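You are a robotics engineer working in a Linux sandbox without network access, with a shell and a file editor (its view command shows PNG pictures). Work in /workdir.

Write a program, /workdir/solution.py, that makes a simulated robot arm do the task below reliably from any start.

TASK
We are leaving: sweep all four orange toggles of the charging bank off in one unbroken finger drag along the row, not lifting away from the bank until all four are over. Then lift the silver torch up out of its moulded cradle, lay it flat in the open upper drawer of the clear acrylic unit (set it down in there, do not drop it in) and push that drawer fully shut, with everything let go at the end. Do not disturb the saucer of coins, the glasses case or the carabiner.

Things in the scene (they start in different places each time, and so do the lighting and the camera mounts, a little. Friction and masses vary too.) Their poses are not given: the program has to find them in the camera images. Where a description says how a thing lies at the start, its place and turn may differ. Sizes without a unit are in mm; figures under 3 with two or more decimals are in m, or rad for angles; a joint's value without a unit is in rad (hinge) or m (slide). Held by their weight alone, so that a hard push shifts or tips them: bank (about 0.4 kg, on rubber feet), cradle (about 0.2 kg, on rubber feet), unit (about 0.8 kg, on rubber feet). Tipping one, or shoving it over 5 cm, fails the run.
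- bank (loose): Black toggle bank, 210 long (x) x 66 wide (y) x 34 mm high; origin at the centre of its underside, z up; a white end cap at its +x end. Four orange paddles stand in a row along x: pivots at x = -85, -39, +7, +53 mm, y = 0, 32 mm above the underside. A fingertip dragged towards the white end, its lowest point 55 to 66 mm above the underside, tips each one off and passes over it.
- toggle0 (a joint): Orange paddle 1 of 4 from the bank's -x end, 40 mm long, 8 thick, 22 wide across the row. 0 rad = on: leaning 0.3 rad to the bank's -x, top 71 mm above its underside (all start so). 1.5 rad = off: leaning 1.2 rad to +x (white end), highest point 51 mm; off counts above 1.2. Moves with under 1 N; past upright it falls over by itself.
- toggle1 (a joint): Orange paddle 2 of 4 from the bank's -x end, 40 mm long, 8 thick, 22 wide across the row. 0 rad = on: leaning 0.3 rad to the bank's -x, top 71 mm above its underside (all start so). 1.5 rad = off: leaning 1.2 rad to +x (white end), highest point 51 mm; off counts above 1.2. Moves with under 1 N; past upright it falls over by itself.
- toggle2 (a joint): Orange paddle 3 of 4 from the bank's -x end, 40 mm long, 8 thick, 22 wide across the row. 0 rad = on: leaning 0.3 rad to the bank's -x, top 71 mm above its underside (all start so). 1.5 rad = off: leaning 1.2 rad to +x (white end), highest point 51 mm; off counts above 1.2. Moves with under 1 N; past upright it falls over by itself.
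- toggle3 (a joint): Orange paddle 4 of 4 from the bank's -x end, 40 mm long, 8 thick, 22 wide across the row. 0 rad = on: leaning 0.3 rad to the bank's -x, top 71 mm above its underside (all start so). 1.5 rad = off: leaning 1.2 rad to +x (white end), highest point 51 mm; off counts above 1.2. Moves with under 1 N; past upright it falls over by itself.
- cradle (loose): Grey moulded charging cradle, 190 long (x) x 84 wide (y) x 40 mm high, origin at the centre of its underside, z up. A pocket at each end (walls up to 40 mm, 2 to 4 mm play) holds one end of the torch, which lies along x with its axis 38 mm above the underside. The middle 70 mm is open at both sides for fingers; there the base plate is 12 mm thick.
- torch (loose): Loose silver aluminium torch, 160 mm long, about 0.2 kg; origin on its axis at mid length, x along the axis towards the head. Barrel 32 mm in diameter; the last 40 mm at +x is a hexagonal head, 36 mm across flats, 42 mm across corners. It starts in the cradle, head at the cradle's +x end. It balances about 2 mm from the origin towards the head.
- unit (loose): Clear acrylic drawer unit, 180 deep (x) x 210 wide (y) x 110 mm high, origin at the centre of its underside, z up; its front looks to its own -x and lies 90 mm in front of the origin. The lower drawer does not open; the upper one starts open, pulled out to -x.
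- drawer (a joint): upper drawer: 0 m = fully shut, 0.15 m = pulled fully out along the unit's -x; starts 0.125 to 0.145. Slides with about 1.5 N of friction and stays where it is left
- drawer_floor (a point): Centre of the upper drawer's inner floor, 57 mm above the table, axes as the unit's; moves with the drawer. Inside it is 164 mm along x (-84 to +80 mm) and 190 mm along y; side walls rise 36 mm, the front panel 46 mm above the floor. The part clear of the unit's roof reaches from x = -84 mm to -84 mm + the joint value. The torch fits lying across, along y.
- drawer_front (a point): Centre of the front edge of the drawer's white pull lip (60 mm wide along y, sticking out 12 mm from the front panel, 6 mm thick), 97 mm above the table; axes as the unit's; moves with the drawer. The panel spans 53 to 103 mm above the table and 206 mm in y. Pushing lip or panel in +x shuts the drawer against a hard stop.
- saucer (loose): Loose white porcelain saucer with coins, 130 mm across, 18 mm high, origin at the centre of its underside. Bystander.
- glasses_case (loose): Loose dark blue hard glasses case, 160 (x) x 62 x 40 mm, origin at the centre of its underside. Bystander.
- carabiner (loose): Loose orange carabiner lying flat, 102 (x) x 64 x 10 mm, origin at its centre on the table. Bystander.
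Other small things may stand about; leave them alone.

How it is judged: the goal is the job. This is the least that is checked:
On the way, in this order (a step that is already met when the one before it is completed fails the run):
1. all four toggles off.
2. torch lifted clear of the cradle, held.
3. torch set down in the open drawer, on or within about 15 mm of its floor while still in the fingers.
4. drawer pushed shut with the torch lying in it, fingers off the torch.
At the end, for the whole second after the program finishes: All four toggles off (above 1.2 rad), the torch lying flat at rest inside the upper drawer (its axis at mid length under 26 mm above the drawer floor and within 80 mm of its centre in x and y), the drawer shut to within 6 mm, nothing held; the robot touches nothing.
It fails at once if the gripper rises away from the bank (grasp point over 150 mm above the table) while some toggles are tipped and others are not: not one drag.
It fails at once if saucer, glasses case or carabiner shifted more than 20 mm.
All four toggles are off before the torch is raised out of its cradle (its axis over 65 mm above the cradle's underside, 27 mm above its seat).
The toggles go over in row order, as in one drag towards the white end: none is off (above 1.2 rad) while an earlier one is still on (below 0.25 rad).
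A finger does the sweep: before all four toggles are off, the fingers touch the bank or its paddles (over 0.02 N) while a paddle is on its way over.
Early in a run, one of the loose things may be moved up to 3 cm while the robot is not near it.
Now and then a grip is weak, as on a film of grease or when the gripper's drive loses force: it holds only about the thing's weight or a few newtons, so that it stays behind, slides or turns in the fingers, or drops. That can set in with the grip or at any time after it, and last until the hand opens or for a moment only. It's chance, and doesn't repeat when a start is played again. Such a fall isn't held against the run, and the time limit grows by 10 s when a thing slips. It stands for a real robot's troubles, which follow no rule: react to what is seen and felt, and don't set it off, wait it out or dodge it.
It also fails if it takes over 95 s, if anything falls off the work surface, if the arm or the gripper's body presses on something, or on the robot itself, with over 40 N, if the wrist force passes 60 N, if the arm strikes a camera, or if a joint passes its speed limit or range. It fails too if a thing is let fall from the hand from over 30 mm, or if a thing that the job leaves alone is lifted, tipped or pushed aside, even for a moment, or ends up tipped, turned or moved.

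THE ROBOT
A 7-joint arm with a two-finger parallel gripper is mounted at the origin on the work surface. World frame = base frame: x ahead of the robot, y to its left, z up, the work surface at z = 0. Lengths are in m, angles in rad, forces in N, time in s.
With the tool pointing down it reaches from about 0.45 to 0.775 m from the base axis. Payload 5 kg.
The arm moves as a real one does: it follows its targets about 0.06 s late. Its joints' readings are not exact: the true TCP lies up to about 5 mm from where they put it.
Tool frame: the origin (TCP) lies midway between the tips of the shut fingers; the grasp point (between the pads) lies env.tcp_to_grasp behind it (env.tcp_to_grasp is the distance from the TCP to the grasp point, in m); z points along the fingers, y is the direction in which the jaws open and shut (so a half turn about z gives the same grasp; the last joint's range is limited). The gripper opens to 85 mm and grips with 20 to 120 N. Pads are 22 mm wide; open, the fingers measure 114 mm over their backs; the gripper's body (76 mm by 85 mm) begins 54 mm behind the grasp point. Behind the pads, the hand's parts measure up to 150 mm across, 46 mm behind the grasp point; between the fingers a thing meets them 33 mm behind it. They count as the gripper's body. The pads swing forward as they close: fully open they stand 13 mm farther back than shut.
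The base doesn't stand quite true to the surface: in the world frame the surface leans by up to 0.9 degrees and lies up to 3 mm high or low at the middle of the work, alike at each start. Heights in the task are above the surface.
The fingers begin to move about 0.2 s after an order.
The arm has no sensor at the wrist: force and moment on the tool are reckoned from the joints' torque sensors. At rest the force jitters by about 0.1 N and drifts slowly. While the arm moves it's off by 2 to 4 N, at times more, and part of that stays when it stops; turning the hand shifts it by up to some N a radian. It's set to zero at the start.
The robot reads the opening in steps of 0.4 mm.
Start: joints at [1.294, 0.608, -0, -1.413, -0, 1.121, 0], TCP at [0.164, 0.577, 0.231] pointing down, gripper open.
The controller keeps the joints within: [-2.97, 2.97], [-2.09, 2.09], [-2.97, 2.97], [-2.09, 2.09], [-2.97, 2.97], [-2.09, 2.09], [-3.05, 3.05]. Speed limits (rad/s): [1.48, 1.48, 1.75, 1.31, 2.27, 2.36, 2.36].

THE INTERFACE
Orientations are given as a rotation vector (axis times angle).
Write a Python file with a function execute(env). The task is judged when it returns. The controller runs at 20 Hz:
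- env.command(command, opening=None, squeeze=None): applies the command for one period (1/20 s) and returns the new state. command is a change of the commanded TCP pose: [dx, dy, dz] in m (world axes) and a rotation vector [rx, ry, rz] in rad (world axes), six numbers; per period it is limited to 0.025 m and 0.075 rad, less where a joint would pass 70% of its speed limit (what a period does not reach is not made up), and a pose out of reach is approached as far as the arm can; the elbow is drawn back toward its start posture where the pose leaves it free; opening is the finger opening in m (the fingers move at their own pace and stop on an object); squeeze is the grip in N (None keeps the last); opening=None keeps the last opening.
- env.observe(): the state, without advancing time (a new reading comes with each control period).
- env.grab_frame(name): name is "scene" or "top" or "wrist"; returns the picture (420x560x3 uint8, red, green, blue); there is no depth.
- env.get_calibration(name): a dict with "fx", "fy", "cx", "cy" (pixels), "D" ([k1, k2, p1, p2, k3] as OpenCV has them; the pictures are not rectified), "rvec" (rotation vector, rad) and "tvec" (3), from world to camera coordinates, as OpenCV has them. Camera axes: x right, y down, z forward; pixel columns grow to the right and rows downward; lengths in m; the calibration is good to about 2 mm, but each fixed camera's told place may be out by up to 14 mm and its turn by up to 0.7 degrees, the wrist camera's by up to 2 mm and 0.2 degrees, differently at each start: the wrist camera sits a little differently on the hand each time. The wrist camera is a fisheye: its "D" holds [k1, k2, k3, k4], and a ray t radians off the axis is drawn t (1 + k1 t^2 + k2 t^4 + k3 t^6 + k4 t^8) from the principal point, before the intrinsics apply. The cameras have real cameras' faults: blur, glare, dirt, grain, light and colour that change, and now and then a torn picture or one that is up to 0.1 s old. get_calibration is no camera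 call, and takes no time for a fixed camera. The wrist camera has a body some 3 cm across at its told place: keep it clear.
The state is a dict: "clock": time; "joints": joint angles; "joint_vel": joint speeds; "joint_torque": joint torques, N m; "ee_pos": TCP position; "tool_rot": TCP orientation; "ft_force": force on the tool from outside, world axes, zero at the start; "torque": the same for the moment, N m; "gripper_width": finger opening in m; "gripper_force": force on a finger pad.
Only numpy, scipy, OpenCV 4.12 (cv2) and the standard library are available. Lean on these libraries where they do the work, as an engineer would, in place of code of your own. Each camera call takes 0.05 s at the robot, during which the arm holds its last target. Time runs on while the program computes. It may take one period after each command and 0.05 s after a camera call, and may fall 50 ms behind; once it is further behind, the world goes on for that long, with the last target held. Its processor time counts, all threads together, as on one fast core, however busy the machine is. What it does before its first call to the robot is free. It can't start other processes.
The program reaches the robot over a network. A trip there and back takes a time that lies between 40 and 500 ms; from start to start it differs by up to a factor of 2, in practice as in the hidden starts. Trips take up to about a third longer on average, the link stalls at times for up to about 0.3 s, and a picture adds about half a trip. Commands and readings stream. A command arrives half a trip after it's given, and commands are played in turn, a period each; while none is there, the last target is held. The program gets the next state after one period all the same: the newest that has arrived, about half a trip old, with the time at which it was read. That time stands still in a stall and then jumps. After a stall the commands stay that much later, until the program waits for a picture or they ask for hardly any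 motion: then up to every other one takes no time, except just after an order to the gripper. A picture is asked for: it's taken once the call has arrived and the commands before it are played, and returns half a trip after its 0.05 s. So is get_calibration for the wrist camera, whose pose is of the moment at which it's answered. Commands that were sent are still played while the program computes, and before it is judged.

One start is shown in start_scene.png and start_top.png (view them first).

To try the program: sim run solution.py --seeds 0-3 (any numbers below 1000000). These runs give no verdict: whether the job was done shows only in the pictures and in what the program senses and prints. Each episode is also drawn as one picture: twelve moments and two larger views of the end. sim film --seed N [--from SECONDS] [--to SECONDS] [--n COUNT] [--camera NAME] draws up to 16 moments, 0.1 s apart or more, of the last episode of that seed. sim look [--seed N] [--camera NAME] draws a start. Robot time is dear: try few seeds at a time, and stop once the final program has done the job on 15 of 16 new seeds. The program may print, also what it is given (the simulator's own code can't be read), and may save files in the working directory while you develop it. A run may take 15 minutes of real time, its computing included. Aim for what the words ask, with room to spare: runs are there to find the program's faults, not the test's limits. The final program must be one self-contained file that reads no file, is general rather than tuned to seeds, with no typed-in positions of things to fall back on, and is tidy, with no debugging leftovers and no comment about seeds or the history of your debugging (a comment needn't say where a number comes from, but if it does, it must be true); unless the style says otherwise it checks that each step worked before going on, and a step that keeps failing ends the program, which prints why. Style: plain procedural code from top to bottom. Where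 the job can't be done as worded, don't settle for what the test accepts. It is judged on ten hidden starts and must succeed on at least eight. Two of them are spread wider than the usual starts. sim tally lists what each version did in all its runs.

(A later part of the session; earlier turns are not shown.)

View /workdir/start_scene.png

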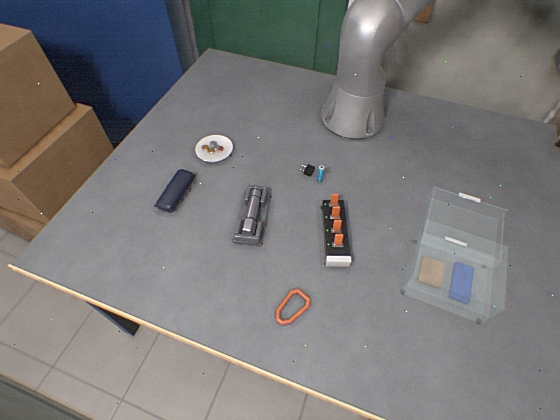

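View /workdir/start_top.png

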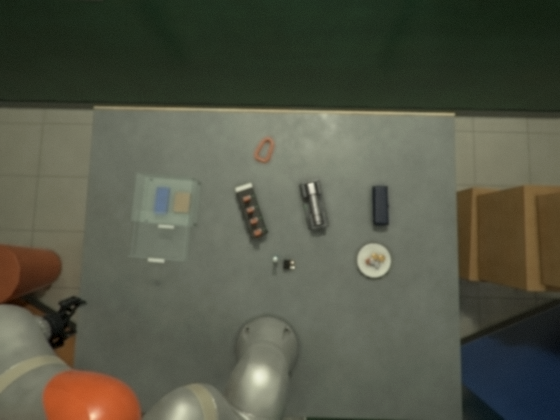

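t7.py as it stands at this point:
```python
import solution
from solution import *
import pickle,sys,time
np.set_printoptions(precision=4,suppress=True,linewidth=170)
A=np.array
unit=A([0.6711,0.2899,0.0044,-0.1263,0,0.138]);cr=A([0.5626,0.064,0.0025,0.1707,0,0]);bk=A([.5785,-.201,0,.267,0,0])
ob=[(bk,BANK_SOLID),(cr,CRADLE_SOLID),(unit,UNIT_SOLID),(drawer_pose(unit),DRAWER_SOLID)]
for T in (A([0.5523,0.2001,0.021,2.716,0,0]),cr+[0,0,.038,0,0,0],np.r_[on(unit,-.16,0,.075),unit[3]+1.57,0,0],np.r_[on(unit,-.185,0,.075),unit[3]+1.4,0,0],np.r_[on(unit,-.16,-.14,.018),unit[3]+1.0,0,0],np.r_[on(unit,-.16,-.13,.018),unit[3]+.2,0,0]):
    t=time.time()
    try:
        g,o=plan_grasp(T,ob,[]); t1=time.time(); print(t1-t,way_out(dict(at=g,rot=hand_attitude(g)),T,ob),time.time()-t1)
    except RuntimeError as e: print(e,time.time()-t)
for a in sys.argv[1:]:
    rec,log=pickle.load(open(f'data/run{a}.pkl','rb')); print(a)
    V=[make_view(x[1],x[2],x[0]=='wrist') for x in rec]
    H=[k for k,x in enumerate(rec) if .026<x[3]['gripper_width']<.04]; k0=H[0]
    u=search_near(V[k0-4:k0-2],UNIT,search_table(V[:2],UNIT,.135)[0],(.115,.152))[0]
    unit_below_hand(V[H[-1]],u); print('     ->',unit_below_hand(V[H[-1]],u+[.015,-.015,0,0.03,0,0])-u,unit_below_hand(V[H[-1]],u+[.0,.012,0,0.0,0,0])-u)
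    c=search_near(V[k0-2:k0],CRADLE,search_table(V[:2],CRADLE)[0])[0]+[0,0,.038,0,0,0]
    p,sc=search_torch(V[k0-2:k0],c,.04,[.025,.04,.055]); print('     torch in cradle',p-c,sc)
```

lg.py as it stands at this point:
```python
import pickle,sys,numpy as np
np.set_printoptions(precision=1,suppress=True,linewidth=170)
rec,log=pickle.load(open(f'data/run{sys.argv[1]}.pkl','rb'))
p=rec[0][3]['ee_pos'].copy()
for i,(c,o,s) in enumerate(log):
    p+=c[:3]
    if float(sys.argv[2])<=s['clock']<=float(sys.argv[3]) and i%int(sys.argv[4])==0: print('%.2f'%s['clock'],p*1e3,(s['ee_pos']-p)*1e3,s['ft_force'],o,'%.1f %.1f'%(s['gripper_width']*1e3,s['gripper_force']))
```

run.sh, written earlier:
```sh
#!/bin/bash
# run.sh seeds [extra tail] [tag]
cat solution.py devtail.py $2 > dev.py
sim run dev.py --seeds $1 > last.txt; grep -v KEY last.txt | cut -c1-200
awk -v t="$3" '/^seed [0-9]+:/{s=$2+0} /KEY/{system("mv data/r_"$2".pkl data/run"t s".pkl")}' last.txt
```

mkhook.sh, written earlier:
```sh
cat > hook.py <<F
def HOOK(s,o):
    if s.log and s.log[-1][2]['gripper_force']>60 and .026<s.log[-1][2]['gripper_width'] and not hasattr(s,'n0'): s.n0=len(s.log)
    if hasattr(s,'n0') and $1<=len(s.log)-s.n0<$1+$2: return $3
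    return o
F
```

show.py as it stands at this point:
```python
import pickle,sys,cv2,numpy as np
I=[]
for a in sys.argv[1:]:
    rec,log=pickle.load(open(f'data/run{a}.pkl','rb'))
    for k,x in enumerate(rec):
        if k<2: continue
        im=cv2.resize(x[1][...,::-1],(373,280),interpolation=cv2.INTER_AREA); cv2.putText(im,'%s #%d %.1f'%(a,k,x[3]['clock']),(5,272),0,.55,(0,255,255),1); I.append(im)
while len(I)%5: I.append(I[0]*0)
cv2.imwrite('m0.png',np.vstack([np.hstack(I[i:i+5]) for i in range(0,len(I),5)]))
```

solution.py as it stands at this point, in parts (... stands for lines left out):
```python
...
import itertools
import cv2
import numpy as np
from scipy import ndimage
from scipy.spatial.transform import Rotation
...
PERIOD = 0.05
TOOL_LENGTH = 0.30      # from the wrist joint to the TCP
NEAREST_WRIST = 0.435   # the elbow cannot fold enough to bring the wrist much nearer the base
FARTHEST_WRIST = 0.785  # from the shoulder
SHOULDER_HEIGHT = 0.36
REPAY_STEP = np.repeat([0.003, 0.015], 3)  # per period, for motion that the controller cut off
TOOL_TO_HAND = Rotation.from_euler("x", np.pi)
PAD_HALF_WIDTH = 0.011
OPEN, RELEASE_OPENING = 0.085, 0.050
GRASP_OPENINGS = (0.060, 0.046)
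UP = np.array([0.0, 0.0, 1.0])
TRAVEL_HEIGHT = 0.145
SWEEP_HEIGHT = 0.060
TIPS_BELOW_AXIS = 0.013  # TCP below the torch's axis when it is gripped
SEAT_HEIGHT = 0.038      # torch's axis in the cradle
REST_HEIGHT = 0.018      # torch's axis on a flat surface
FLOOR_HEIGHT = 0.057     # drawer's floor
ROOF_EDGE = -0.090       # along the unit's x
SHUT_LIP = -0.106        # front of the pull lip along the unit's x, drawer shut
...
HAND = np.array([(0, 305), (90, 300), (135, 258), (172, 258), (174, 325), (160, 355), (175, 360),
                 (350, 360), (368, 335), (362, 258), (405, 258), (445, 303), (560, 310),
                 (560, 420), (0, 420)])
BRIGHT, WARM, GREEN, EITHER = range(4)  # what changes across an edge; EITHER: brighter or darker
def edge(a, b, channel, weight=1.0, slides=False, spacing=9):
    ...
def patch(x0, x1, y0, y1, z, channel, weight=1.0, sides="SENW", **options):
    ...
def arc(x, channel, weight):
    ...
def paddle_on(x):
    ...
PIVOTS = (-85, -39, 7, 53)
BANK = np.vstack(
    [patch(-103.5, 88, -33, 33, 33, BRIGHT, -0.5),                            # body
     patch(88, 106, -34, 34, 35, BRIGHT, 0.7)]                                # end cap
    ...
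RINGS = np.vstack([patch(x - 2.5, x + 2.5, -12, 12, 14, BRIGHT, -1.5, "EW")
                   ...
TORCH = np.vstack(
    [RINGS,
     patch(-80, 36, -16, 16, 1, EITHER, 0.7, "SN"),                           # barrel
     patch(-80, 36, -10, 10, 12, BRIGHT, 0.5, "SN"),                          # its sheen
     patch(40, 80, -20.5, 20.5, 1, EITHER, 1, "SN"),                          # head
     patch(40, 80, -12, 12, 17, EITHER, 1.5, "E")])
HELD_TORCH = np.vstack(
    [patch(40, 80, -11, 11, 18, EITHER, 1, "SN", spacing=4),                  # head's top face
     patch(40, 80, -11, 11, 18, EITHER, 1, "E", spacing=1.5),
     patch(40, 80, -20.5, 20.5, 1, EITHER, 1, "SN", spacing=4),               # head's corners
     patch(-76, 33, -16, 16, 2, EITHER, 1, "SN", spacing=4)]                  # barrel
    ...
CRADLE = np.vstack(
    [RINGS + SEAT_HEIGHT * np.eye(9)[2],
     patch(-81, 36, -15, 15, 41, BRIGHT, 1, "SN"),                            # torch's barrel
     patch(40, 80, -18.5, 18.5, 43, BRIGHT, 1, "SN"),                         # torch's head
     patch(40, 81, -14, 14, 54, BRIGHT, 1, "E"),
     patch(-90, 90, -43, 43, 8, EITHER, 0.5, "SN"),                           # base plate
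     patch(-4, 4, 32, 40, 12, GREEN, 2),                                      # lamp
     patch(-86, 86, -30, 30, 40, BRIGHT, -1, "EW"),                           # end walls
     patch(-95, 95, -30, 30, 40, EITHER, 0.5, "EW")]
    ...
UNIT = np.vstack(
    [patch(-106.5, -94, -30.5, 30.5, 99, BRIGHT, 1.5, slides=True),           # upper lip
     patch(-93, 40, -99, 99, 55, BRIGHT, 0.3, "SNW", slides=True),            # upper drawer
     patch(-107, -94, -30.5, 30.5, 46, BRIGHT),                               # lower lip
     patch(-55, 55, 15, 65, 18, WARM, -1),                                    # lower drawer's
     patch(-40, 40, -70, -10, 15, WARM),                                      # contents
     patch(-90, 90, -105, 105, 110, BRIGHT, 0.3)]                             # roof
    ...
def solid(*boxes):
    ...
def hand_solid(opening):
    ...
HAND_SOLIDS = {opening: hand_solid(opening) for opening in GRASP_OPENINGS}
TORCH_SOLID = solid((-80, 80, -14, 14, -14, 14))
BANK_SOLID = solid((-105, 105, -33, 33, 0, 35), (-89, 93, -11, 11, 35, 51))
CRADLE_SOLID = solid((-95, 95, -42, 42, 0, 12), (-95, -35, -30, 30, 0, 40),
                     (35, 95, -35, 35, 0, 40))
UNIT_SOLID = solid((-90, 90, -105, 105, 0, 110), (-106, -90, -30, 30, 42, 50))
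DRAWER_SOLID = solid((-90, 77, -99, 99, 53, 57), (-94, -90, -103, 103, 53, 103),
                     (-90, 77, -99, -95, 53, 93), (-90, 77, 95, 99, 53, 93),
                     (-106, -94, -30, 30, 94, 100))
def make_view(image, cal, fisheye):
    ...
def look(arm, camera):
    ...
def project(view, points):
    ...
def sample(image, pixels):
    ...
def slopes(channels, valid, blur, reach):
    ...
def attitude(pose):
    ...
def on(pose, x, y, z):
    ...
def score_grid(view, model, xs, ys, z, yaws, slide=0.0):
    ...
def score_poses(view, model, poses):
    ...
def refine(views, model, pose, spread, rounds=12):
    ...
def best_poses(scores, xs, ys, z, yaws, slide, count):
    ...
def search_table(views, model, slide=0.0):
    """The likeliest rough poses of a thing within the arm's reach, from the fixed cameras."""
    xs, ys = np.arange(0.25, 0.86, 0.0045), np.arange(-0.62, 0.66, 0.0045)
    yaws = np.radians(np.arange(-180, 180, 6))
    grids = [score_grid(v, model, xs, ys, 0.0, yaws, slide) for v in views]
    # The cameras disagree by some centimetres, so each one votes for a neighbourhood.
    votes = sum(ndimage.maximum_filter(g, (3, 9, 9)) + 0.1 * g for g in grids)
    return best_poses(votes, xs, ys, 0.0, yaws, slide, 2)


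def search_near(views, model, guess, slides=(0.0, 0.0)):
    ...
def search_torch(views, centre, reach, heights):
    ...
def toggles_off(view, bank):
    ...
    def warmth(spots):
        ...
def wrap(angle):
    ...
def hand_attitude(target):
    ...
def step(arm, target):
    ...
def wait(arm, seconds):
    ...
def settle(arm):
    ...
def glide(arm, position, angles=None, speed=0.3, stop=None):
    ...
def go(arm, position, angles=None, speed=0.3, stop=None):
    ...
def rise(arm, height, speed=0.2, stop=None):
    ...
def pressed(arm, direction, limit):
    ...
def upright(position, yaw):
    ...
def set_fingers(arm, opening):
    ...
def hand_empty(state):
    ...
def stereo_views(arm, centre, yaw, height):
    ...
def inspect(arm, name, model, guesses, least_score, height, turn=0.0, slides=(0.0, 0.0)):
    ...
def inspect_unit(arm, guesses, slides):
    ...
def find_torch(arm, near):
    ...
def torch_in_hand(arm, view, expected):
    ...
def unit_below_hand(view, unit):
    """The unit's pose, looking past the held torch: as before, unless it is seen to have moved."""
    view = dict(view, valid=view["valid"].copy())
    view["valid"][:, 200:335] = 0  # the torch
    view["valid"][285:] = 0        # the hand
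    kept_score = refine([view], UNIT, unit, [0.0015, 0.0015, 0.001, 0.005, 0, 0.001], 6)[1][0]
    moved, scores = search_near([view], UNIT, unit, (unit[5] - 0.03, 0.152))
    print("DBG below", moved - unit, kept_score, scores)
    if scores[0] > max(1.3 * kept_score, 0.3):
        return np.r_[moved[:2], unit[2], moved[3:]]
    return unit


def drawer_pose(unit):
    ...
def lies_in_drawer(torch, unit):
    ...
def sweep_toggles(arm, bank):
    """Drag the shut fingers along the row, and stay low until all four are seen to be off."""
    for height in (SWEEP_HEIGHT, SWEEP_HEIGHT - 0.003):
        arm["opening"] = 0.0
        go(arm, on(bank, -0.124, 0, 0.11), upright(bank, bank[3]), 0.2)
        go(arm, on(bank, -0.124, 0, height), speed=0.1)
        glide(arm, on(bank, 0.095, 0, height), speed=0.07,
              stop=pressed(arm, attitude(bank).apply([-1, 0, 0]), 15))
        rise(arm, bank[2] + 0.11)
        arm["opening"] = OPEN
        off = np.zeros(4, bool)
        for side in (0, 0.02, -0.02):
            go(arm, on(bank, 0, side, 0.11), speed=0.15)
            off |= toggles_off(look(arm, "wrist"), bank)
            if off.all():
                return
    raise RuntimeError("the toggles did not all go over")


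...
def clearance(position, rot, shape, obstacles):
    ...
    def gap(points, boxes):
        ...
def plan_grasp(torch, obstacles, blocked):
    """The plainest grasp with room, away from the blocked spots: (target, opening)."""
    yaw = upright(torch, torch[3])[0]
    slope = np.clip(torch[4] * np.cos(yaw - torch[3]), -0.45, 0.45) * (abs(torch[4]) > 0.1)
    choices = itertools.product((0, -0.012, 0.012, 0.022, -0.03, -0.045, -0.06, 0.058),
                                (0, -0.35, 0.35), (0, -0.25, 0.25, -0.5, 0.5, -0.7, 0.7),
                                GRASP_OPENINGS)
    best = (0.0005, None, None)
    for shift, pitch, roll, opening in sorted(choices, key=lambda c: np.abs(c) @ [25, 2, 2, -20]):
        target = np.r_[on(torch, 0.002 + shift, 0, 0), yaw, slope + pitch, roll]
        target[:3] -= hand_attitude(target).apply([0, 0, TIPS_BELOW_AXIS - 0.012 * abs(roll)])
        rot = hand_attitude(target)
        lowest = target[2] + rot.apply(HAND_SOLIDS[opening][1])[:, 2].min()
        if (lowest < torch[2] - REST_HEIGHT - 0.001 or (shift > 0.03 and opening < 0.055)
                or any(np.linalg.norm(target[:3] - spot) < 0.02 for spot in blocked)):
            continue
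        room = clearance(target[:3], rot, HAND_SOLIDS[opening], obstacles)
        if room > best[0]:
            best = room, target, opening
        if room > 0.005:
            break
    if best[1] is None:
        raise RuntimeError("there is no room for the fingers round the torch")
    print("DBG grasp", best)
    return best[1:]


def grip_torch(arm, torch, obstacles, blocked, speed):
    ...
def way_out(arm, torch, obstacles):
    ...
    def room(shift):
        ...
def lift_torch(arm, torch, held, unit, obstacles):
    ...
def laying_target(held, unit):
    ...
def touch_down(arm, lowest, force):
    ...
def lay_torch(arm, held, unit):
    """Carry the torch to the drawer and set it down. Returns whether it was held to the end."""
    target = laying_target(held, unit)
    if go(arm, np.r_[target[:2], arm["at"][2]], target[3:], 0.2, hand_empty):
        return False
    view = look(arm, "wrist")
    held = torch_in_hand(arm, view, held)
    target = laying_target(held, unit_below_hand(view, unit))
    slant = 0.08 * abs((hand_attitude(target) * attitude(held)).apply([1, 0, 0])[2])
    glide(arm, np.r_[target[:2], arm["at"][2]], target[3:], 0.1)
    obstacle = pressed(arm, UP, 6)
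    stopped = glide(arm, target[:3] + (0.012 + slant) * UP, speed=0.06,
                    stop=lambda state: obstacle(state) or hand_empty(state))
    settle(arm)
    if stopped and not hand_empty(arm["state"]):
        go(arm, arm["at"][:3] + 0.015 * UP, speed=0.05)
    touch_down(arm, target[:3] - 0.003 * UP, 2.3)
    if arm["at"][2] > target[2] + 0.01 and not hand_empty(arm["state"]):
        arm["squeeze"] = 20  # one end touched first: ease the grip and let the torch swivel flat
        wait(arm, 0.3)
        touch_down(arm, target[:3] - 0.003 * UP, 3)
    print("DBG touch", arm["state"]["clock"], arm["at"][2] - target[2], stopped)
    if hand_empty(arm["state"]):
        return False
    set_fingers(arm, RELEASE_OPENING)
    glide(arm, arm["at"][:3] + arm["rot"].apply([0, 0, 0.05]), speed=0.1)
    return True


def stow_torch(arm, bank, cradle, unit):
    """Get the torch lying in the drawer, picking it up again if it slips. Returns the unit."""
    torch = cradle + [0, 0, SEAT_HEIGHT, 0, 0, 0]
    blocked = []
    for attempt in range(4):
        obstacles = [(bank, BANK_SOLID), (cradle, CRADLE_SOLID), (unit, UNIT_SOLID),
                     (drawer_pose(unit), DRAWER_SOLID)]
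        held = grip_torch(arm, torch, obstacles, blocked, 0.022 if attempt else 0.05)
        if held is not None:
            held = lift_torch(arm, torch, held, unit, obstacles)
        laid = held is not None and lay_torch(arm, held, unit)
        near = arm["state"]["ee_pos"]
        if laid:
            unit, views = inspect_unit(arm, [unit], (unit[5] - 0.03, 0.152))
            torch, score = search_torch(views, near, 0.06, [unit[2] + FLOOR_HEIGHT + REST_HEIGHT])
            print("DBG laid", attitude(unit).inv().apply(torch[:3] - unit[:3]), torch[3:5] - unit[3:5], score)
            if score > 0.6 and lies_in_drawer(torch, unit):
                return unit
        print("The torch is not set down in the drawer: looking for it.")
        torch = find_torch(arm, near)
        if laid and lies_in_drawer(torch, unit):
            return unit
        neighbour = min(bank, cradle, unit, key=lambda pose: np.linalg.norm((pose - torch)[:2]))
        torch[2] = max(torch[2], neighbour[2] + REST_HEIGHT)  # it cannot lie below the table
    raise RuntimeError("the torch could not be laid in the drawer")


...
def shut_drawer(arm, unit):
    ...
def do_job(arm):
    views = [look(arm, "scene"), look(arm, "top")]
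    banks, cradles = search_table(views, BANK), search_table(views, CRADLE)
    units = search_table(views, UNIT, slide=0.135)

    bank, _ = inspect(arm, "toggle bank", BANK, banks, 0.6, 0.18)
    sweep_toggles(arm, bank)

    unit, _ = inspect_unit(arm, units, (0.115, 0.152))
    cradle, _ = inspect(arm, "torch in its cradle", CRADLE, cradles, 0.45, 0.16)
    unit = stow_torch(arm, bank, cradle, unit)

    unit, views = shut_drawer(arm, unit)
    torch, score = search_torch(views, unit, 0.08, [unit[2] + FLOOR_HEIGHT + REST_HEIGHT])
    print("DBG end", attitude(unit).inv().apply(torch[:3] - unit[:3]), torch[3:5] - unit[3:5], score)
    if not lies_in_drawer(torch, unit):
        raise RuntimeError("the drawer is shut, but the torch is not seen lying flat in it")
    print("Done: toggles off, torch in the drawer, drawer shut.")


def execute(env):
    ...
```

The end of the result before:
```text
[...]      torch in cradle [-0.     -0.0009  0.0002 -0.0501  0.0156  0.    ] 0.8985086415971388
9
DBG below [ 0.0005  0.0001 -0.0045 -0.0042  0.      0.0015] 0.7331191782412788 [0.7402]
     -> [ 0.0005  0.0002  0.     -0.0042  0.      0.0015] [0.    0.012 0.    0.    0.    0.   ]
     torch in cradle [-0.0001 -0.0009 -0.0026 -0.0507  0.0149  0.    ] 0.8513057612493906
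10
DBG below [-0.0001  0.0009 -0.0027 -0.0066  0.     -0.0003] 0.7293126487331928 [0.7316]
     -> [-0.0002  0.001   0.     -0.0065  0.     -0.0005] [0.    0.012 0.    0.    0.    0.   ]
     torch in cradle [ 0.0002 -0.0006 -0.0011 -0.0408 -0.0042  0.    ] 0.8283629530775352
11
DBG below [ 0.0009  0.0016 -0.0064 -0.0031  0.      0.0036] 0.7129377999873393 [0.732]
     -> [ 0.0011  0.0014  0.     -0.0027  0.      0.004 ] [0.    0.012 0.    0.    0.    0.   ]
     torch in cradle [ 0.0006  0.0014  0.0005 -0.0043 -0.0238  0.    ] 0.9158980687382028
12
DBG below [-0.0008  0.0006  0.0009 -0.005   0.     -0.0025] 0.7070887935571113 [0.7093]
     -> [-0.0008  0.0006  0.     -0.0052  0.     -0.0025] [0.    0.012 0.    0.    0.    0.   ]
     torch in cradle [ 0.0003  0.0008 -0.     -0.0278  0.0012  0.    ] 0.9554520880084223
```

```bash
cd /workdir; cat > edit.py <<'E'
s=open('solution.py').read()
def rep(a,b):
    global s
    assert s.count(a)==1,a
    s=s.replace(a,b)
rep('max(1.3 * kept_score, 0.3)','max(1.06 * kept_score, 0.4)')
rep('''(0, -0.35, 0.35), (0, -0.25, 0.25, -0.5, 0.5, -0.7, 0.7),
                                GRASP_OPENINGS)''','''(0, -0.3, 0.3, -0.6, 0.6), (0, -0.2, 0.2, -0.33, 0.33, -0.46, 0.46),
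                                GRASP_OPENINGS)''')
rep('-0.045, -0.06, 0.058)','-0.05, -0.072, 0.055, 0.07)')
rep('''    if go(arm, np.r_[target[:2], arm["at"][2]], target[3:], 0.2, hand_empty):
        return False
''','''    above = np.r_[target[:2], arm["at"][2]]
    away = arm["at"][:3] - above
    lined_up = above + away * min(1, 0.23 / np.linalg.norm(away))  # cross the drawer's wall end on
    if (glide(arm, lined_up, target[3:], 0.2, hand_empty)
            or go(arm, above, speed=0.2, stop=hand_empty)):
        return False
''')
rep('''    torch = cradle + [0, 0, SEAT_HEIGHT, 0, 0, 0]
''','''    torch = seat = cradle + [0, 0, SEAT_HEIGHT, 0, 0, 0]
''')
rep('''lie below the table
''','''lie below the table
        if all(np.linalg.norm(on(torch, x, 0, 0) - on(seat, x, 0, 0)) < 0.008 for x in (-0.05, 0.05)):
            torch = seat
''')
open('solution.py','w').write(s)
E
python3 edit.py; python3 t7.py; F='printed\|toggle\|make up\|drawer unit'; bash mkhook.sh 86 8 0.036; ./run.sh 14 hook.py d| grep -v "$F";  bash mkhook.sh 6 8 0.036; ./run.sh 15 hook.py d| grep -v "$F"; bash mkhook.sh 66 8 0.036; ./run.sh 17 hook.py d| grep -v "$F"
```

```text
there is no room for the fingers round the torch 0.471738338470459
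DBG grasp (np.float64(0.014999999999999994), array([0.5646, 0.0643, 0.0275, 0.1707, 0.    , 0.    ]), 0.06)
0.004609823226928711 [0. 0. 0.] 0.01771712303161621
DBG grasp (np.float64(0.0069999999999999715), array([0.5126, 0.312 , 0.0664, 1.4437, 0.    , 0.    ]), 0.06)
0.004645347595214844 [0. 0. 0.] 0.01748037338256836
DBG grasp (np.float64(0.004999999999999977), array([0.4917, 0.3266, 0.0664, 1.2737, 0.    , 0.    ]), 0.046)
0.5022022724151611 [0. 0. 0.] 0.01984429359436035
DBG grasp (np.float64(0.0062112122840581735), array([0.4768, 0.1497, 0.0094, 0.8737, 0.    , 0.    ]), 0.06)
0.040972232818603516 [-0.0606 -0.035   0.    ] 0.08863496780395508
DBG grasp (np.float64(0.005889304519129897), array([ 0.4335,  0.1765,  0.0117,  0.0737, -0.6   ,  0.    ]), 0.06)
0.4520738124847412 [-0.0173 -0.01    0.    ] 0.03313088417053223
seed 14: ran (72.55 s, 5.89 s of it while the program computed)
  peaks (forces smoothed over 0.04 s; joint_speed as a share of its limit): {'wrist_N': 10.24, 'joint_speed': 0.7}
    DBG torch in its cradle 23.35 [0.5627 0.0638 0.0022 0.1688 0.     0.    ] [0.8699 0.8753] [ 0.002 -0.005  0.002 -0.041]
    DBG grasp (np.float64(0.014999999999999996), array([0.5646, 0.0641, 0.0272, 0.1688, 0.    , 0.    ]), 0.06)
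    DBG shift [0. 0. 0.]
    DBG held [-0.0025  0.0005  0.013   0.      0.      0.    ] [0.5988] [-0.0031  0.0005  0.013   0.      0.0361  0.    ] [0.6432]
    DBG held [-0.0055  0.0014  0.013   0.      0.      0.    ] [0.0883] [-0.0278  0.0013  0.013   0.     -0.0069  0.    ] [0.1305]
    DBG below [ 0.0011  0.0003 -0.0027 -0.0066  0.      0.0019] 0.9504894563385445 [0.9545]
    DBG touch 34.5083 0.07209956459435628 True
    The torch is not set down in the drawer: looking for it.
    DBG far 37.55 [0.5231 0.2698 0.0968 1.451  0.2168 0.    ] 1.0183446861838437
    DBG close 41.625 [0.5233 0.2707 0.0978 1.4419 0.2087 0.    ] 1.1072086066737388
    DBG grasp (np.float64(0.009051381228157879), array([0.5232, 0.27  , 0.0846, 1.4419, 0.2087, 0.    ]), 0.06)
    DBG shift [0. 0. 0.]
    DBG held [-0.0015  0.0008  0.013   0.      0.      0.    ] [0.4849] [-0.002   0.0007  0.0131  0.      0.0404  0.    ] [0.5078]
    DBG held [-0.0017  0.0007  0.013   0.      0.      0.    ] [0.6127] [-0.0022  0.0008  0.0131  0.      0.0381  0.    ] [0.6776]
    DBG below [ 0.0008  0.0004 -0.004   0.0056  0.      0.0021] 0.9346093333482817 [0.938]
    DBG touch 53.625 0.001709302325581391 False
    DBG laid [-0.1602 -0.0027  0.0667] [1.5911 0.0144] 0.8462571369370777
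    DBG end [-0.022  -0.0014  0.0728] [ 1.5739 -0.0438] 0.9561160146818616
seed 14 drawn, picture: /workdir/pics/film_24_14.png
1 run
seed 15: ran (70.55 s, 4.42 s of it while the program computed)
  peaks (forces smoothed over 0.04 s; joint_speed as a share of its limit): {'wrist_N': 10.94, 'joint_speed': 0.7}
    DBG torch in its cradle 23.0667 [ 0.5086 -0.3023  0.0013 -0.1138  0.      0.    ] [0.8904 0.8706] [ 0.002 -0.002  0.001 -0.009]
    DBG grasp (np.float64(0.015000000000000001), array([ 0.5106, -0.3025,  0.0263, -0.1138,  0.    ,  0.    ]), 0.06)
    DBG shift [0. 0. 0.]
    The torch is not set down in the drawer: looking for it.
    DBG far 30.675 [ 0.5113 -0.2987  0.0414 -0.0972 -0.0278  0.    ] 0.8939433000004379
    DBG close 34.5333 [ 0.511  -0.3026  0.0413 -0.0496 -0.0216  0.    ] 0.8933248563539209
    DBG grasp (np.float64(0.015000000000000001), array([ 0.5106, -0.3025,  0.0263, -0.1138,  0.    ,  0.    ]), 0.06)
    DBG shift [0. 0. 0.]
    DBG held [0.0003 0.0028 0.013  0.     0.     0.    ] [0.5686] [-0.      0.0028  0.013   0.      0.0277  0.    ] [0.5949]
    DBG held [0.0014 0.003  0.013  0.     0.     0.    ] [0.5816] [0.0012 0.003  0.013  0.     0.0176 0.    ] [0.5895]
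    DBG below [ 0.0005  0.0023 -0.0072  0.0016  0.      0.0027] 0.7586213698286334 [0.7692]
    DBG touch 51.5667 -0.0024767441860465145 False
    DBG laid [-0.1584 -0.0021  0.0676] [1.58   0.0072] 1.032715860085069
    DBG end [-0.0292 -0.0019  0.0701] [ 1.5648 -0.027 ] 1.0915062699619744
seed 15 drawn, picture: /workdir/pics/film_25_15.png
1 run
seed 17: ran (70.38 s, 4.55 s of it while the program computed)
  peaks (forces smoothed over 0.04 s; joint_speed as a share of its limit): {'wrist_N': 9.26, 'joint_speed': 0.7}
    DBG torch in its cradle 22.85 [ 0.5699 -0.2818  0.0015  0.0857  0.      0.    ] [0.8646 0.7942] [ 0.     0.001  0.002 -0.019]
    DBG grasp (np.float64(0.015000000000000001), array([ 0.5719, -0.2816,  0.0265,  0.0857,  0.    ,  0.    ]), 0.06)
    DBG shift [0. 0. 0.]
    The torch is not set down in the drawer: looking for it.
    DBG far 30.3167 [ 0.5695 -0.2813  0.0376  0.0271  0.0172  0.    ] 0.8437984114831583
    DBG close 34.0167 [ 0.5697 -0.2815  0.0385  0.0275 -0.0001  0.    ] 0.896155155195342
    DBG grasp (np.float64(0.015000000000000001), array([ 0.5719, -0.2816,  0.0265,  0.0857,  0.    ,  0.    ]), 0.06)
    DBG shift [0. 0. 0.]
    DBG held [-0.0021  0.0016  0.013   0.      0.      0.    ] [0.6069] [-0.0027  0.0017  0.013   0.      0.0314  0.    ] [0.6366]
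    DBG held [-0.0016  0.0007  0.013   0.      0.      0.    ] [0.3198] [-0.0029  0.0017  0.0133  0.      0.1537  0.    ] [0.5561]
    DBG below [-0.001   0.0016  0.0013 -0.0033  0.     -0.0026] 0.7573139853020985 [0.7569]
    DBG touch 50.1667 0.0027558139534883674 False
    DBG laid [-0.1579  0.0013  0.0735] [ 1.569  -0.0058] 0.9839673207142774
    DBG end [-0.0236  0.0009  0.072 ] [ 1.5666 -0.0046] 0.9150886633901036
seed 17 drawn, picture: /workdir/pics/film_26_17.png
1 run
```

```bash
cd /workdir; python3 lg.py d17 26 28 2; echo; python3 lg.py d17 39 51.5 6; python3 show.py d17
```

View /workdir/m0.png

View /workdir/pics/film_24_14.png

```text
26.04 [ 571.9 -281.6   26.5] [-0.   0.  -0.1] [ 2.9 -0.7  1.3] 0.0 59.9 0.0
26.14 [ 571.9 -281.6   26.5] [0. 0. 0.] [ 2.7 -1.   1.1] 0.0 56.7 0.0
26.23 [ 571.9 -281.6   26.5] [-0. -0. -0.] [ 2.7 -0.9  1.3] 0.0 43.1 0.0
26.34 [ 571.9 -281.6   26.5] [ 0.1 -0.1  0.2] [ 1.1 -0.4 11.5] 0.0 29.9 68.2
26.43 [ 571.9 -281.6   26.5] [ 0.1 -0.1  0.3] [ 1.3 -0.2  9.2] 0.0 29.9 68.6
26.54 [ 571.9 -281.6   28.6] [ 0.1 -0.1 -1.9] [ 2.7 -1.3  5.4] 0.0 29.9 69.1
26.64 [ 571.9 -281.6   36.5] [-0.1  0.  -8.5] [ 3.2 -1.6 -1.5] 0.0 31.5 11.0
26.74 [ 571.9 -281.6   46.5] [ -0.2   0.1 -11.6] [ 2.5 -0.8 -1. ] 0.0 31.5 8.0
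26.83 [ 571.9 -281.6   56.5] [ -0.   -0.  -12.4] [ 2.6 -0.3  2.2] 0.0 29.1 2.6
26.94 [ 571.9 -281.6   61.7] [ 0.1 -0.  -6.7] [ 2.9 -0.2  0.7] 0.0 13.2 0.0
27.03 [ 571.9 -281.6   65.5] [ 0.3 -0.1 -3.7] [ 2.9 -0.7  2.3] 0.0 0.4 0.0
27.14 [ 571.9 -281.6   76.8] [ -0.1   0.  -12.2] [ 2.8 -0.2  0.7] 0.0 0.0 0.0
27.24 [ 571.9 -281.6   94. ] [ -0.2   0.1 -21.7] [ 2.1 -1.3 -1.7] 0.0 0.0 0.0
27.33 [ 571.9 -281.6  112.5] [ -0.1   0.  -26. ] [ 2.  -0.5 -0.6] 0.0 0.0 0.0
27.44 [ 571.9 -281.6  129.7] [ -0.    0.  -23.2] [ 3.8 -0.2 -0.1] 0.0 0.0 0.0
27.54 [ 571.9 -281.6  141. ] [  0.1  -0.1 -16.5] [ 2.8 -0.2  0.3] 0.0 0.0 0.0
27.63 [ 571.9 -281.6  144.8] [ 0.2 -0.1 -7.4] [ 2.6 -0.1  1.8] 0.0 0.0 0.0
27.74 [ 571.8 -281.6  145.1] [ 0.2 -0.1 -0.9] [ 3.1 -0.1  2.1] 0.085 0.0 0.0
27.84 [ 571.1 -280.9  147.5] [ 0.8 -0.8 -2.3] [ 2.6 -0.6  1.3] 0.085 0.0 0.0
27.93 [ 568.5 -278.4  156. ] [ 2.9 -2.9 -9.8] [ 3.5 -1.2  0. ] 0.085 0.0 0.0

39.24 [ 571.9 -281.6   26.5] [-0. -0. -0.] [ 3.  -0.8  1.7] 0.0 49.5 0.0
39.49 [ 571.9 -281.6   26.9] [ 0.1 -0.1 -0.2] [1.5 0.5 9.6] 0.0 29.9 68.5
39.84 [ 571.9 -281.6   51.5] [ -0.2   0.1 -21.3] [ 2.5  0.3 -1.6] 0.0 29.9 69.2
40.14 [ 571.9 -281.6   81.5] [ -0.1   0.1 -22.5] [ 2.4  0.4 -1.1] 0.0 29.9 69.2
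40.43 [ 571.9 -281.6  106.1] [ -0.    0.  -17.8] [ 2.2 -0.8 -1.1] 0.0 29.9 69.2
40.74 [ 571.9 -281.6  106.5] [ 0.  -0.   0.1] [ 2.4  0.  -1.8] 0.0 29.9 69.2
41.33 [ 571.9 -281.6  121.3] [ -0.2   0.1 -10.7] [ 2.4  0.4 -3.4] 0.0 29.5 73.7
41.63 [ 571.9 -281.6  141.1] [-0.1  0.1 -9.3] [ 1.9 -0.5 -1. ] 0.0 29.5 73.8
41.93 [ 567.9 -257.1  141.1] [  3.5 -22.5  -0.1] [ 2.  -0.6 -0.9] 0.0 29.5 73.8
42.23 [ 558.5 -199.1  141.1] [  6.2 -38.6  -0.1] [ 2.6 -0.8 -0.6] 0.0 29.5 73.8
42.52 [ 549.1 -140.8  141.1] [  6.2 -38.6  -0.1] [ 2.  -0.5 -0. ] 0.0 29.5 73.8
42.82 [539.7 -82.6 141.1] [  6.5 -40.2  -0.1] [ 2.2 -0.9 -1.7] 0.0 29.5 73.8
43.13 [530.2 -24.3 141.1] [  6.  -36.9  -0.1] [ 1.5  0.6 -0.5] 0.0 29.5 73.8
43.42 [520.8  34.  141.1] [  6.2 -38.6  -0.1] [ 1.8  0.2 -1.2] 0.0 29.5 73.9
43.73 [511.4  92.2 141.1] [  6.2 -38.6  -0.1] [ 1.2 -0.2 -1.1] 0.0 29.5 73.9
44.03 [501.9 150.5 141.1] [  6.  -37.   -0.1] [ 0.5 -0.6 -1.5] 0.0 29.5 73.9
44.33 [495.1 192.8 141.1] [  3.7 -23.   -0.1] [-0.1  1.5 -1. ] 0.0 29.5 73.9
44.63 [493.4 203.4 141.1] [ 1.4 -9.  -0.1] [ 0.4  0.6 -1. ] 0.0 29.5 73.9
44.93 [484.5 258.4 141.1] [  6.1 -37.6  -0.1] [ 0.4 -0.2 -0.7] 0.0 29.5 73.9
45.23 [474.9 317.6 141.1] [  6.1 -37.6  -0.1] [ 1.5 -0.2 -0.7] 0.0 29.5 73.9
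45.52 [465.3 376.8 141.1] [  6.3 -39.2  -0.1] [ 1.  -0.2 -0.7] 0.0 29.5 73.9
45.83 [458.3 419.8 141.1] [  3.5 -21.9  -0.1] [ 0.4  0.2 -1.3] 0.0 29.5 73.9
46.13 [458.1 421.2 141.1] [-0.1  0.1 -0.1] [ 0.3  0.1 -0.4] 0.0 29.5 73.9
46.92 [458.1 421.9 141.1] [-0.1 -0.5 -0.1] [ 0.5  0.1 -0.6] 0.0 29.5 73.9
47.12 [458.1 422.  132.4] [-0.   0.   8.6] [ 1.1 -0.4  0.7] 0.0 29.5 73.9
47.52 [458.1 422.  114.9] [ 0.1  0.  20. ] [ 1.  -0.1 -1.3] 0.0 29.5 73.9
47.82 [458.1 422.   97.3] [-0.1 -0.1 20.3] [0.4 0.6 0. ] 0.0 29.5 73.9
48.12 [458.1 422.   80.6] [-0.  -0.1 19. ] [ 0.8  0.1 -0.3] 0.0 29.5 73.9
48.42 [458.1 422.   79.8] [-0.1 -0.1  2.5] [ 0.3  0.7 -1.4] 0.0 29.5 73.9
48.73 [458.1 422.   79.3] [-0.1 -0.   0.4] [ 0.3 -0.7 -0. ] 0.0 29.5 73.9
49.02 [458.1 422.   77.2] [-0.  -0.   2.4] [ 0.4  0.  -0.4] 0.0 29.5 73.9
49.33 [458.1 422.   75.1] [-0.1 -0.   2.3] [0.5 0.3 0.5] 0.0 29.5 73.9
49.62 [458.1 422.   73. ] [-0.  -0.   2.3] [ 0.8  1.5 -0.2] 0.0 29.5 73.9
49.91 [458.1 422.   70.9] [-0.  -0.   2.5] [-0.7  0.3  2.2] 0.0 29.5 74.2
50.23 [458.1 422.   70.6] [-0.   0.1  0.8] [-1.  -1.5  6. ] 0.05 29.5 74.7
50.52 [458.1 422.   70.6] [-0.   0.1  0.2] [-1.8 -1.2  6.4] 0.05 29.5 74.7
50.82 [458.1 422.   70.6] [ 0. -0. -0.] [ 0.1 -0.5  1. ] 0.05 49.1 0.0
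51.12 [458.1 422.   75.5] [-0.   0.  -4.9] [ 0.  -0.5  0.9] 0.05 49.9 0.0
51.42 [458.1 422.  102.4] [ -0.1  -0.1 -29.4] [-0.4  1.1 -0.6] 0.05 49.9 0.0
```

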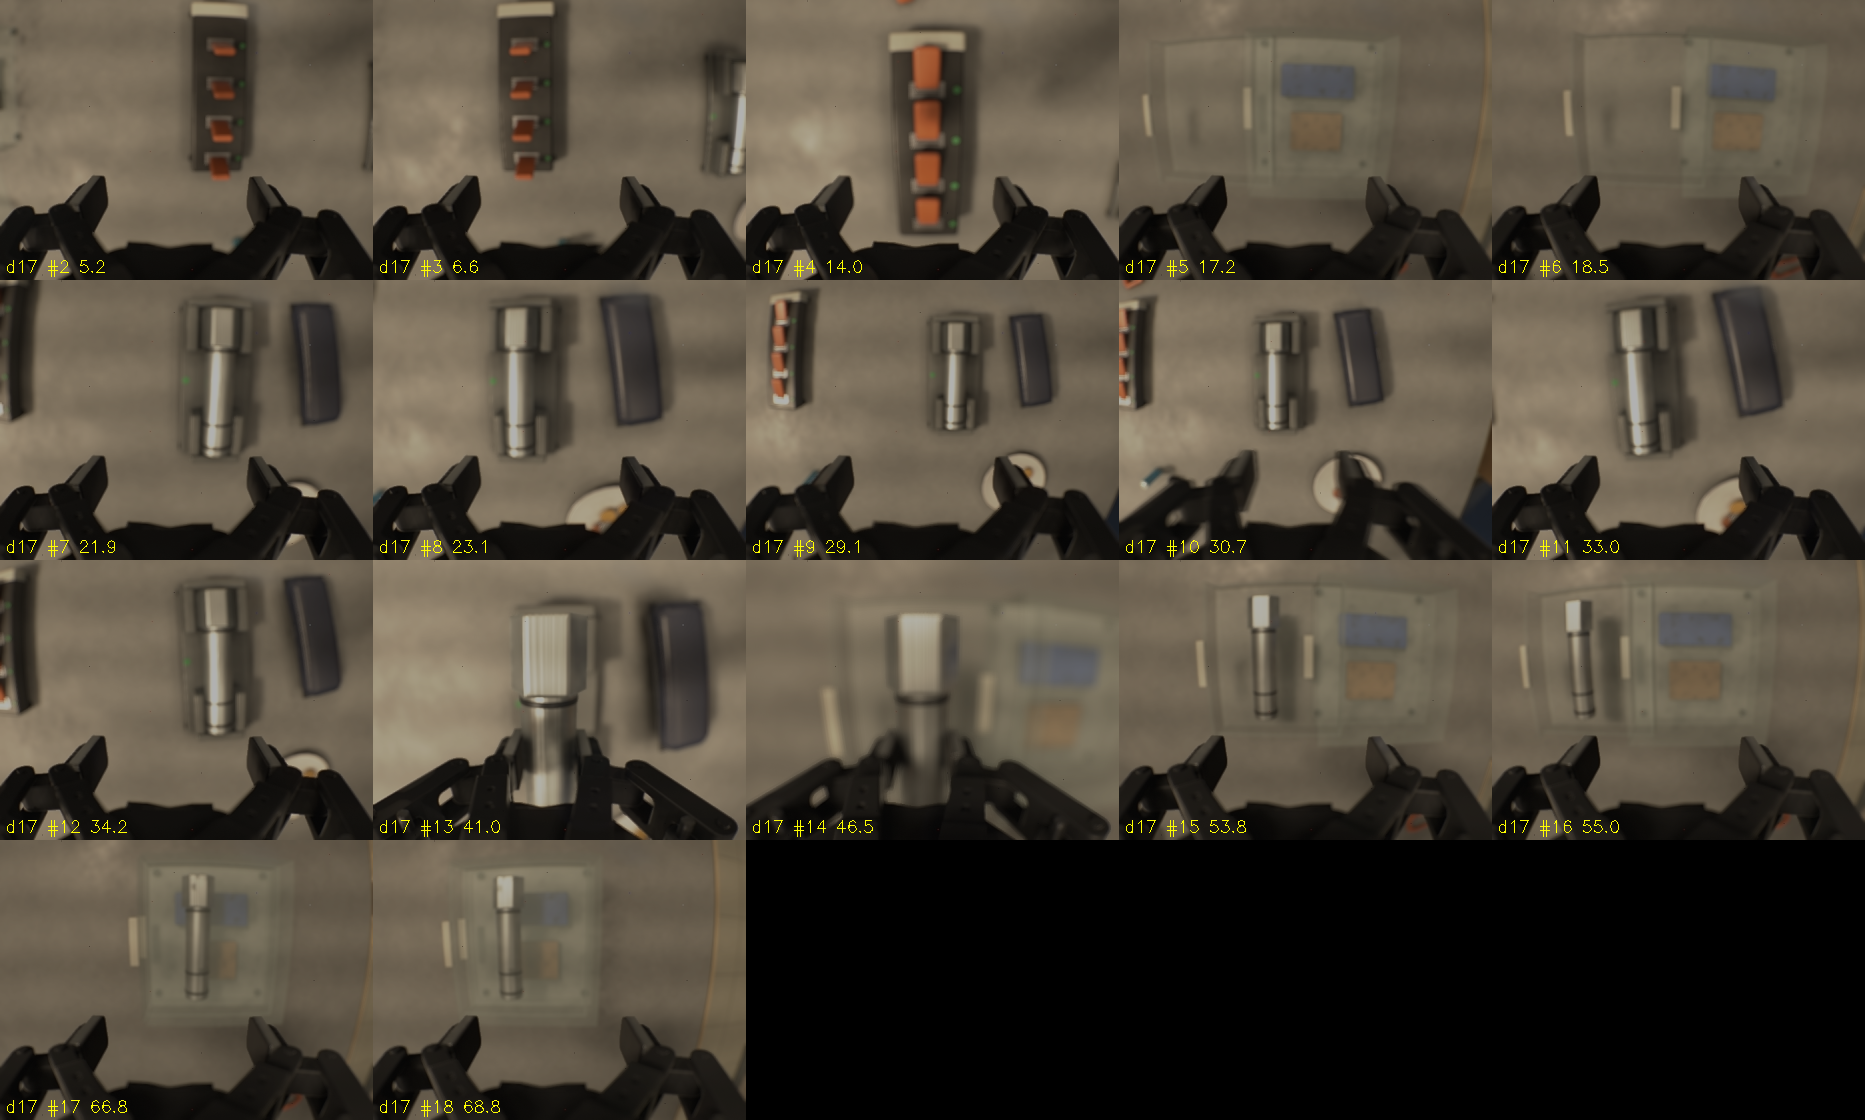

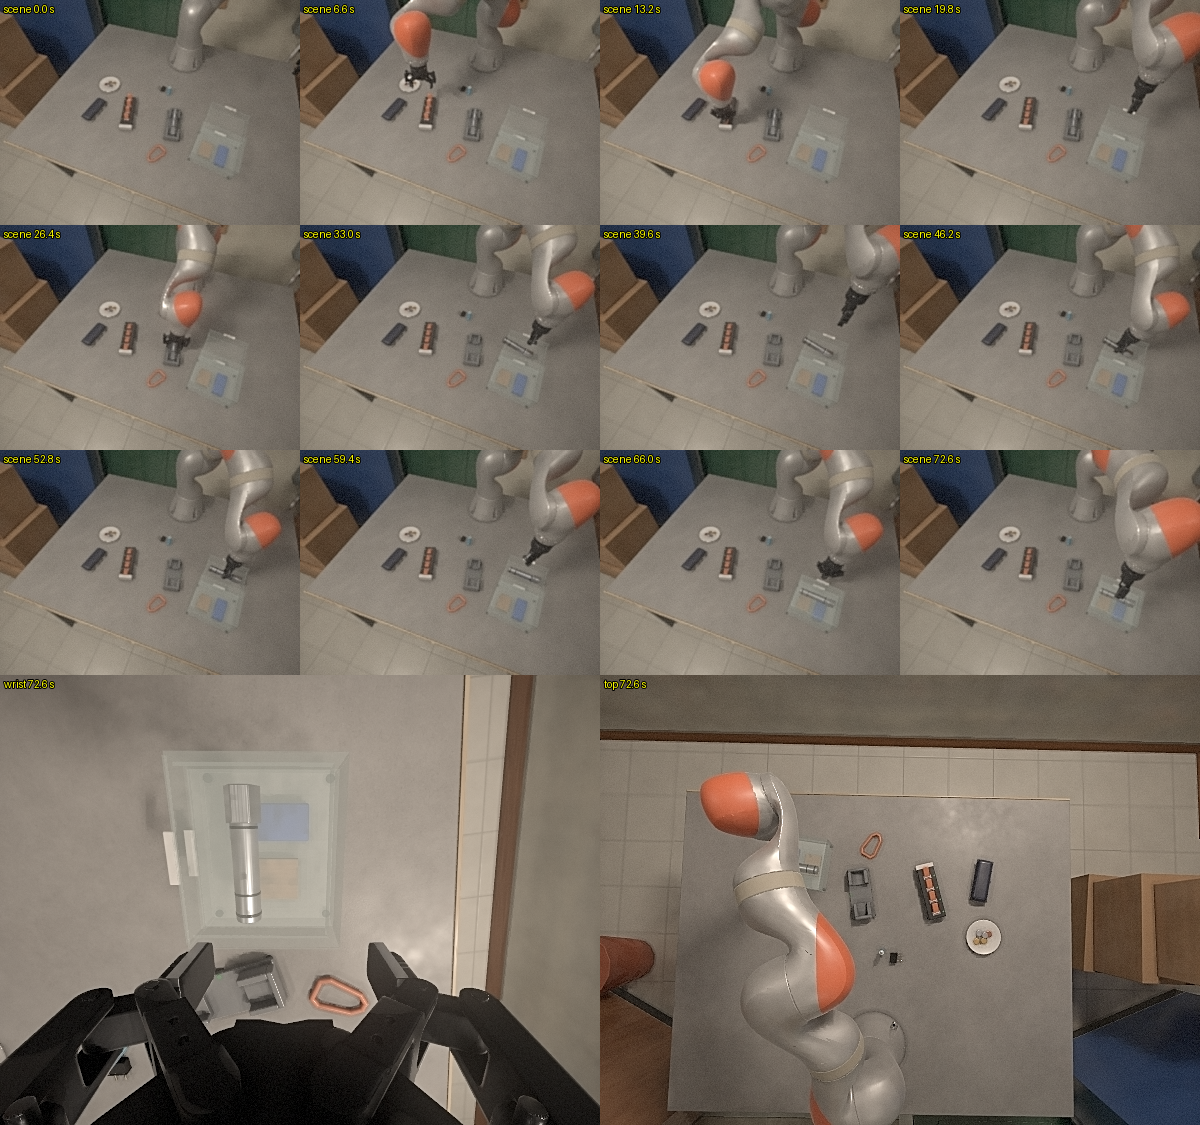

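```bash
cd /workdir; cat > edit.py <<'E'
s=open('solution.py').read()
def rep(a,b):
    global s
    assert s.count(a)==1,a
    s=s.replace(a,b)
rep('''        for side in (0, 0.02, -0.02):
            go(arm, on(bank, 0, side, 0.11), speed=0.15)
''','''        across = np.r_[on(bank, 0.06, 0, 0.11), upright(bank, bank[3] + np.pi / 2)]
        for back in (0.065, 0.045, 0.08):
            go(arm, on(across, -back, 0, 0), across[3:], 0.15)
''')
rep('(0.012 + slant)','(0.016 + slant)')
rep('np.arange(0.25, 0.86, 0.0045)','np.arange(0.27, 0.9, 0.0045)')
rep('CRADLE, cradles, 0.45','CRADLE, cradles, 0.5')
open('solution.py','w').write(s)
E
python3 edit.py; cat > hook2.py <<'E'
_grip=grip_torch; _n=[0]
def grip_torch(arm,torch,ob,bl,sp):
    _n[0]+=1
    if _n[0]>1: return _grip(arm,torch,ob,bl,sp)
    t=torch.copy(); t[:3]=on(torch,.008,0,0); t[4]=-0.35
    return _grip(arm,t,ob,bl,sp)
E
F='printed\|make up\|drawer unit\|toggle bank'; ./run.sh 19 hook2.py d| grep -v "$F"; bash mkhook.sh 64 8 0.036; ./run.sh 17,21 hook.py d| grep -v "$F"
python3 - <<'E'
from solution import *
import pickle
for a in (0,1,3,6,9):
    rec,log=pickle.load(open(f'data/run{a}.pkl','rb'))
    V=[make_view(x[1],x[2],x[0]=='wrist') for x in rec[:4]]
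    print('cradle model on bank',search_near(V[2:4],CRADLE,search_table(V[:2],BANK)[0])[1])
E
```

```text
seed 19: ran (62.6 s, 3.59 s of it while the program computed)
  peaks (forces smoothed over 0.04 s; joint_speed as a share of its limit): {'wrist_N': 8.35, 'joint_speed': 0.7}
    DBG toggles [0.7531 0.561  0.6687 0.6226] [ 0.0973  0.058   0.002  -0.0171]
    DBG torch in its cradle 25.45 [0.6192 0.038  0.0025 0.0322 0.     0.    ] [0.8224 0.8361] [0.012 0.001 0.002 0.032]
    DBG grasp (np.float64(0.008904464880234185), array([ 0.6335,  0.0385,  0.0289,  0.0322, -0.35  ,  0.    ]), 0.06)
    DBG shift [0. 0. 0.]
    DBG held [-0.0043 -0.0015  0.013   0.     -0.      0.    ] [0.1688] [0.0059 0.0005 0.0067 0.     0.9184 0.    ] [0.3092]
    DBG held [0.006  0.0029 0.0067 0.     0.9184 0.    ] [0.2622] [-0.0123  0.0023  0.0113  0.      0.3434  0.    ] [0.5673]
    DBG below [-0.0003 -0.0001 -0.0006 -0.0025  0.      0.0004] 0.7411310982472628 [0.7419]
    DBG touch 43.05 -0.002827272727272734 False
    DBG laid [-0.1587  0.0001  0.0699] [ 1.5736 -0.0078] 0.8432102817278011
    DBG end [-0.0258  0.0001  0.0715] [ 1.5642 -0.0288] 0.8614009084323908
    Done: toggles off, torch in the drawer, drawer shut.
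seed 19 drawn, picture: /workdir/pics/film_27_19.png
1 run
seed 17: ran (75.83 s, 5.17 s of it while the program computed)
  peaks (forces smoothed over 0.04 s; joint_speed as a share of its limit): {'wrist_N': 10.7, 'joint_speed': 0.7}
    DBG toggles [0.8306 0.8458 0.809  0.7741] [0.1241 0.0385 0.0133 0.01  ]
    DBG torch in its cradle 24.0167 [ 0.5699 -0.2818  0.0013  0.0867  0.      0.    ] [0.8757 0.8105] [-0.002  0.001  0.001 -0.018]
    DBG grasp (np.float64(0.015000000000000003), array([ 0.5719, -0.2816,  0.0263,  0.0867,  0.    ,  0.    ]), 0.06)
    DBG shift [0. 0. 0.]
    DBG held [-0.0021  0.0016  0.013   0.      0.      0.    ] [0.5928] [-0.0025  0.0017  0.013   0.      0.0223  0.    ] [0.6033]
    The torch is not set down in the drawer: looking for it.
    DBG far 35.3917 [ 0.5536 -0.1     0.0172  0.6844 -0.0139  0.    ] 0.8098315882800827
    DBG close 39.35 [ 0.5569 -0.1025  0.0135  0.6997  0.0564  0.    ] 0.8227287744879299
    DBG grasp (np.float64(0.02918017286374066), array([ 0.5584, -0.1012,  0.0063,  0.6997,  0.    ,  0.    ]), 0.06)
    DBG shift [0. 0. 0.]
    DBG held [-0.0021  0.0031  0.0131  0.      0.0564  0.    ] [0.5329] [-0.0022  0.0032  0.0133  0.      0.0638  0.    ] [0.5334]
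    DBG held [-0.001   0.0025  0.0131  0.      0.0564  0.    ] [0.5514] [-0.0006  0.0018  0.0132  0.      0.0184  0.    ] [0.5725]
    DBG below [ 0.0015  0.0021 -0.0098  0.0101  0.      0.0049] 0.6632170551034208 [0.7049]
    DBG touch 56.4583 0.000972727272727264 False
    DBG laid [-0.1609  0.0015  0.0733] [ 1.5888 -0.0134] 0.9807308833477055
    DBG end [-0.0248  0.001   0.0727] [ 1.5826 -0.0171] 0.944135567449992
    Done: toggles off, torch in the drawer, drawer shut.
seed 21: ran (76.13 s, 5.2 s of it while the program computed)
  peaks (forces smoothed over 0.04 s; joint_speed as a share of its limit): {'wrist_N': 20.74, 'joint_speed': 0.53}
    DBG toggles [0.8272 0.8274 0.8185 0.806 ] [0.0533 0.0349 0.014  0.0101]
    DBG torch in its cradle 22.6583 [ 0.6038 -0.2156  0.0008 -0.2881  0.      0.    ] [0.8721 0.7905] [0.005 0.004 0.001 0.026]
    DBG grasp (np.float64(0.01500000000000001), array([ 0.6057, -0.2162,  0.0258, -0.2881,  0.    ,  0.    ]), 0.06)
    DBG shift [0. 0. 0.]
    DBG held [-0.0023  0.001   0.013   0.      0.      0.    ] [0.554] [-0.0028  0.001   0.013   0.      0.0307  0.    ] [0.5909]
    The torch is not set down in the drawer: looking for it.
    DBG far 33.35 [ 0.4335 -0.0447  0.0098  1.5224  0.0413  0.    ] 0.751751975949374
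    DBG close 39.65 [ 0.4309 -0.0413  0.0192  1.5587 -0.0878  0.    ] 0.8335850508366558
    DBG grasp (np.float64(0.03527995996636926), array([ 0.4308, -0.0393,  0.0069, -1.5829,  0.    ,  0.    ]), 0.06)
    DBG shift [0. 0. 0.]
    DBG held [ 0.0018 -0.0005  0.0128  3.1416 -0.0872  0.    ] [0.5075] [ 0.0022 -0.0005  0.0127  3.1416 -0.0509  0.    ] [0.5226]
    DBG held [ 0.0017 -0.0007  0.0128  3.1416 -0.0872  0.    ] [0.4359] [ 0.0015 -0.0007  0.0127  3.1416 -0.1004  0.    ] [0.4375]
    DBG below [-0.0016  0.0022  0.006  -0.0042  0.     -0.0044] 0.6766184494710171 [0.6844]
    DBG touch 57.35 0.0030454545454545456 False
    DBG laid [-0.155  -0.0002  0.0701] [ 4.6716 -0.0865] 0.7668016445645178
    DBG end [-0.0268  0.0003  0.0728] [-1.6157 -0.021 ] 0.8973228768010844
    Done: toggles off, torch in the drawer, drawer shut.
seed 17 drawn, picture: /workdir/pics/film_29_17.png
seed 21 drawn, picture: /workdir/pics/film_29_21.png
2 run
cradle model on bank [0.36585078 0.45767043]
cradle model on bank [0.27256516 0.37251145]
cradle model on bank [0.34020355 0.36366211]
cradle model on bank [0.3594871  0.31371601]
cradle model on bank [0.38574922 0.32728777]
```

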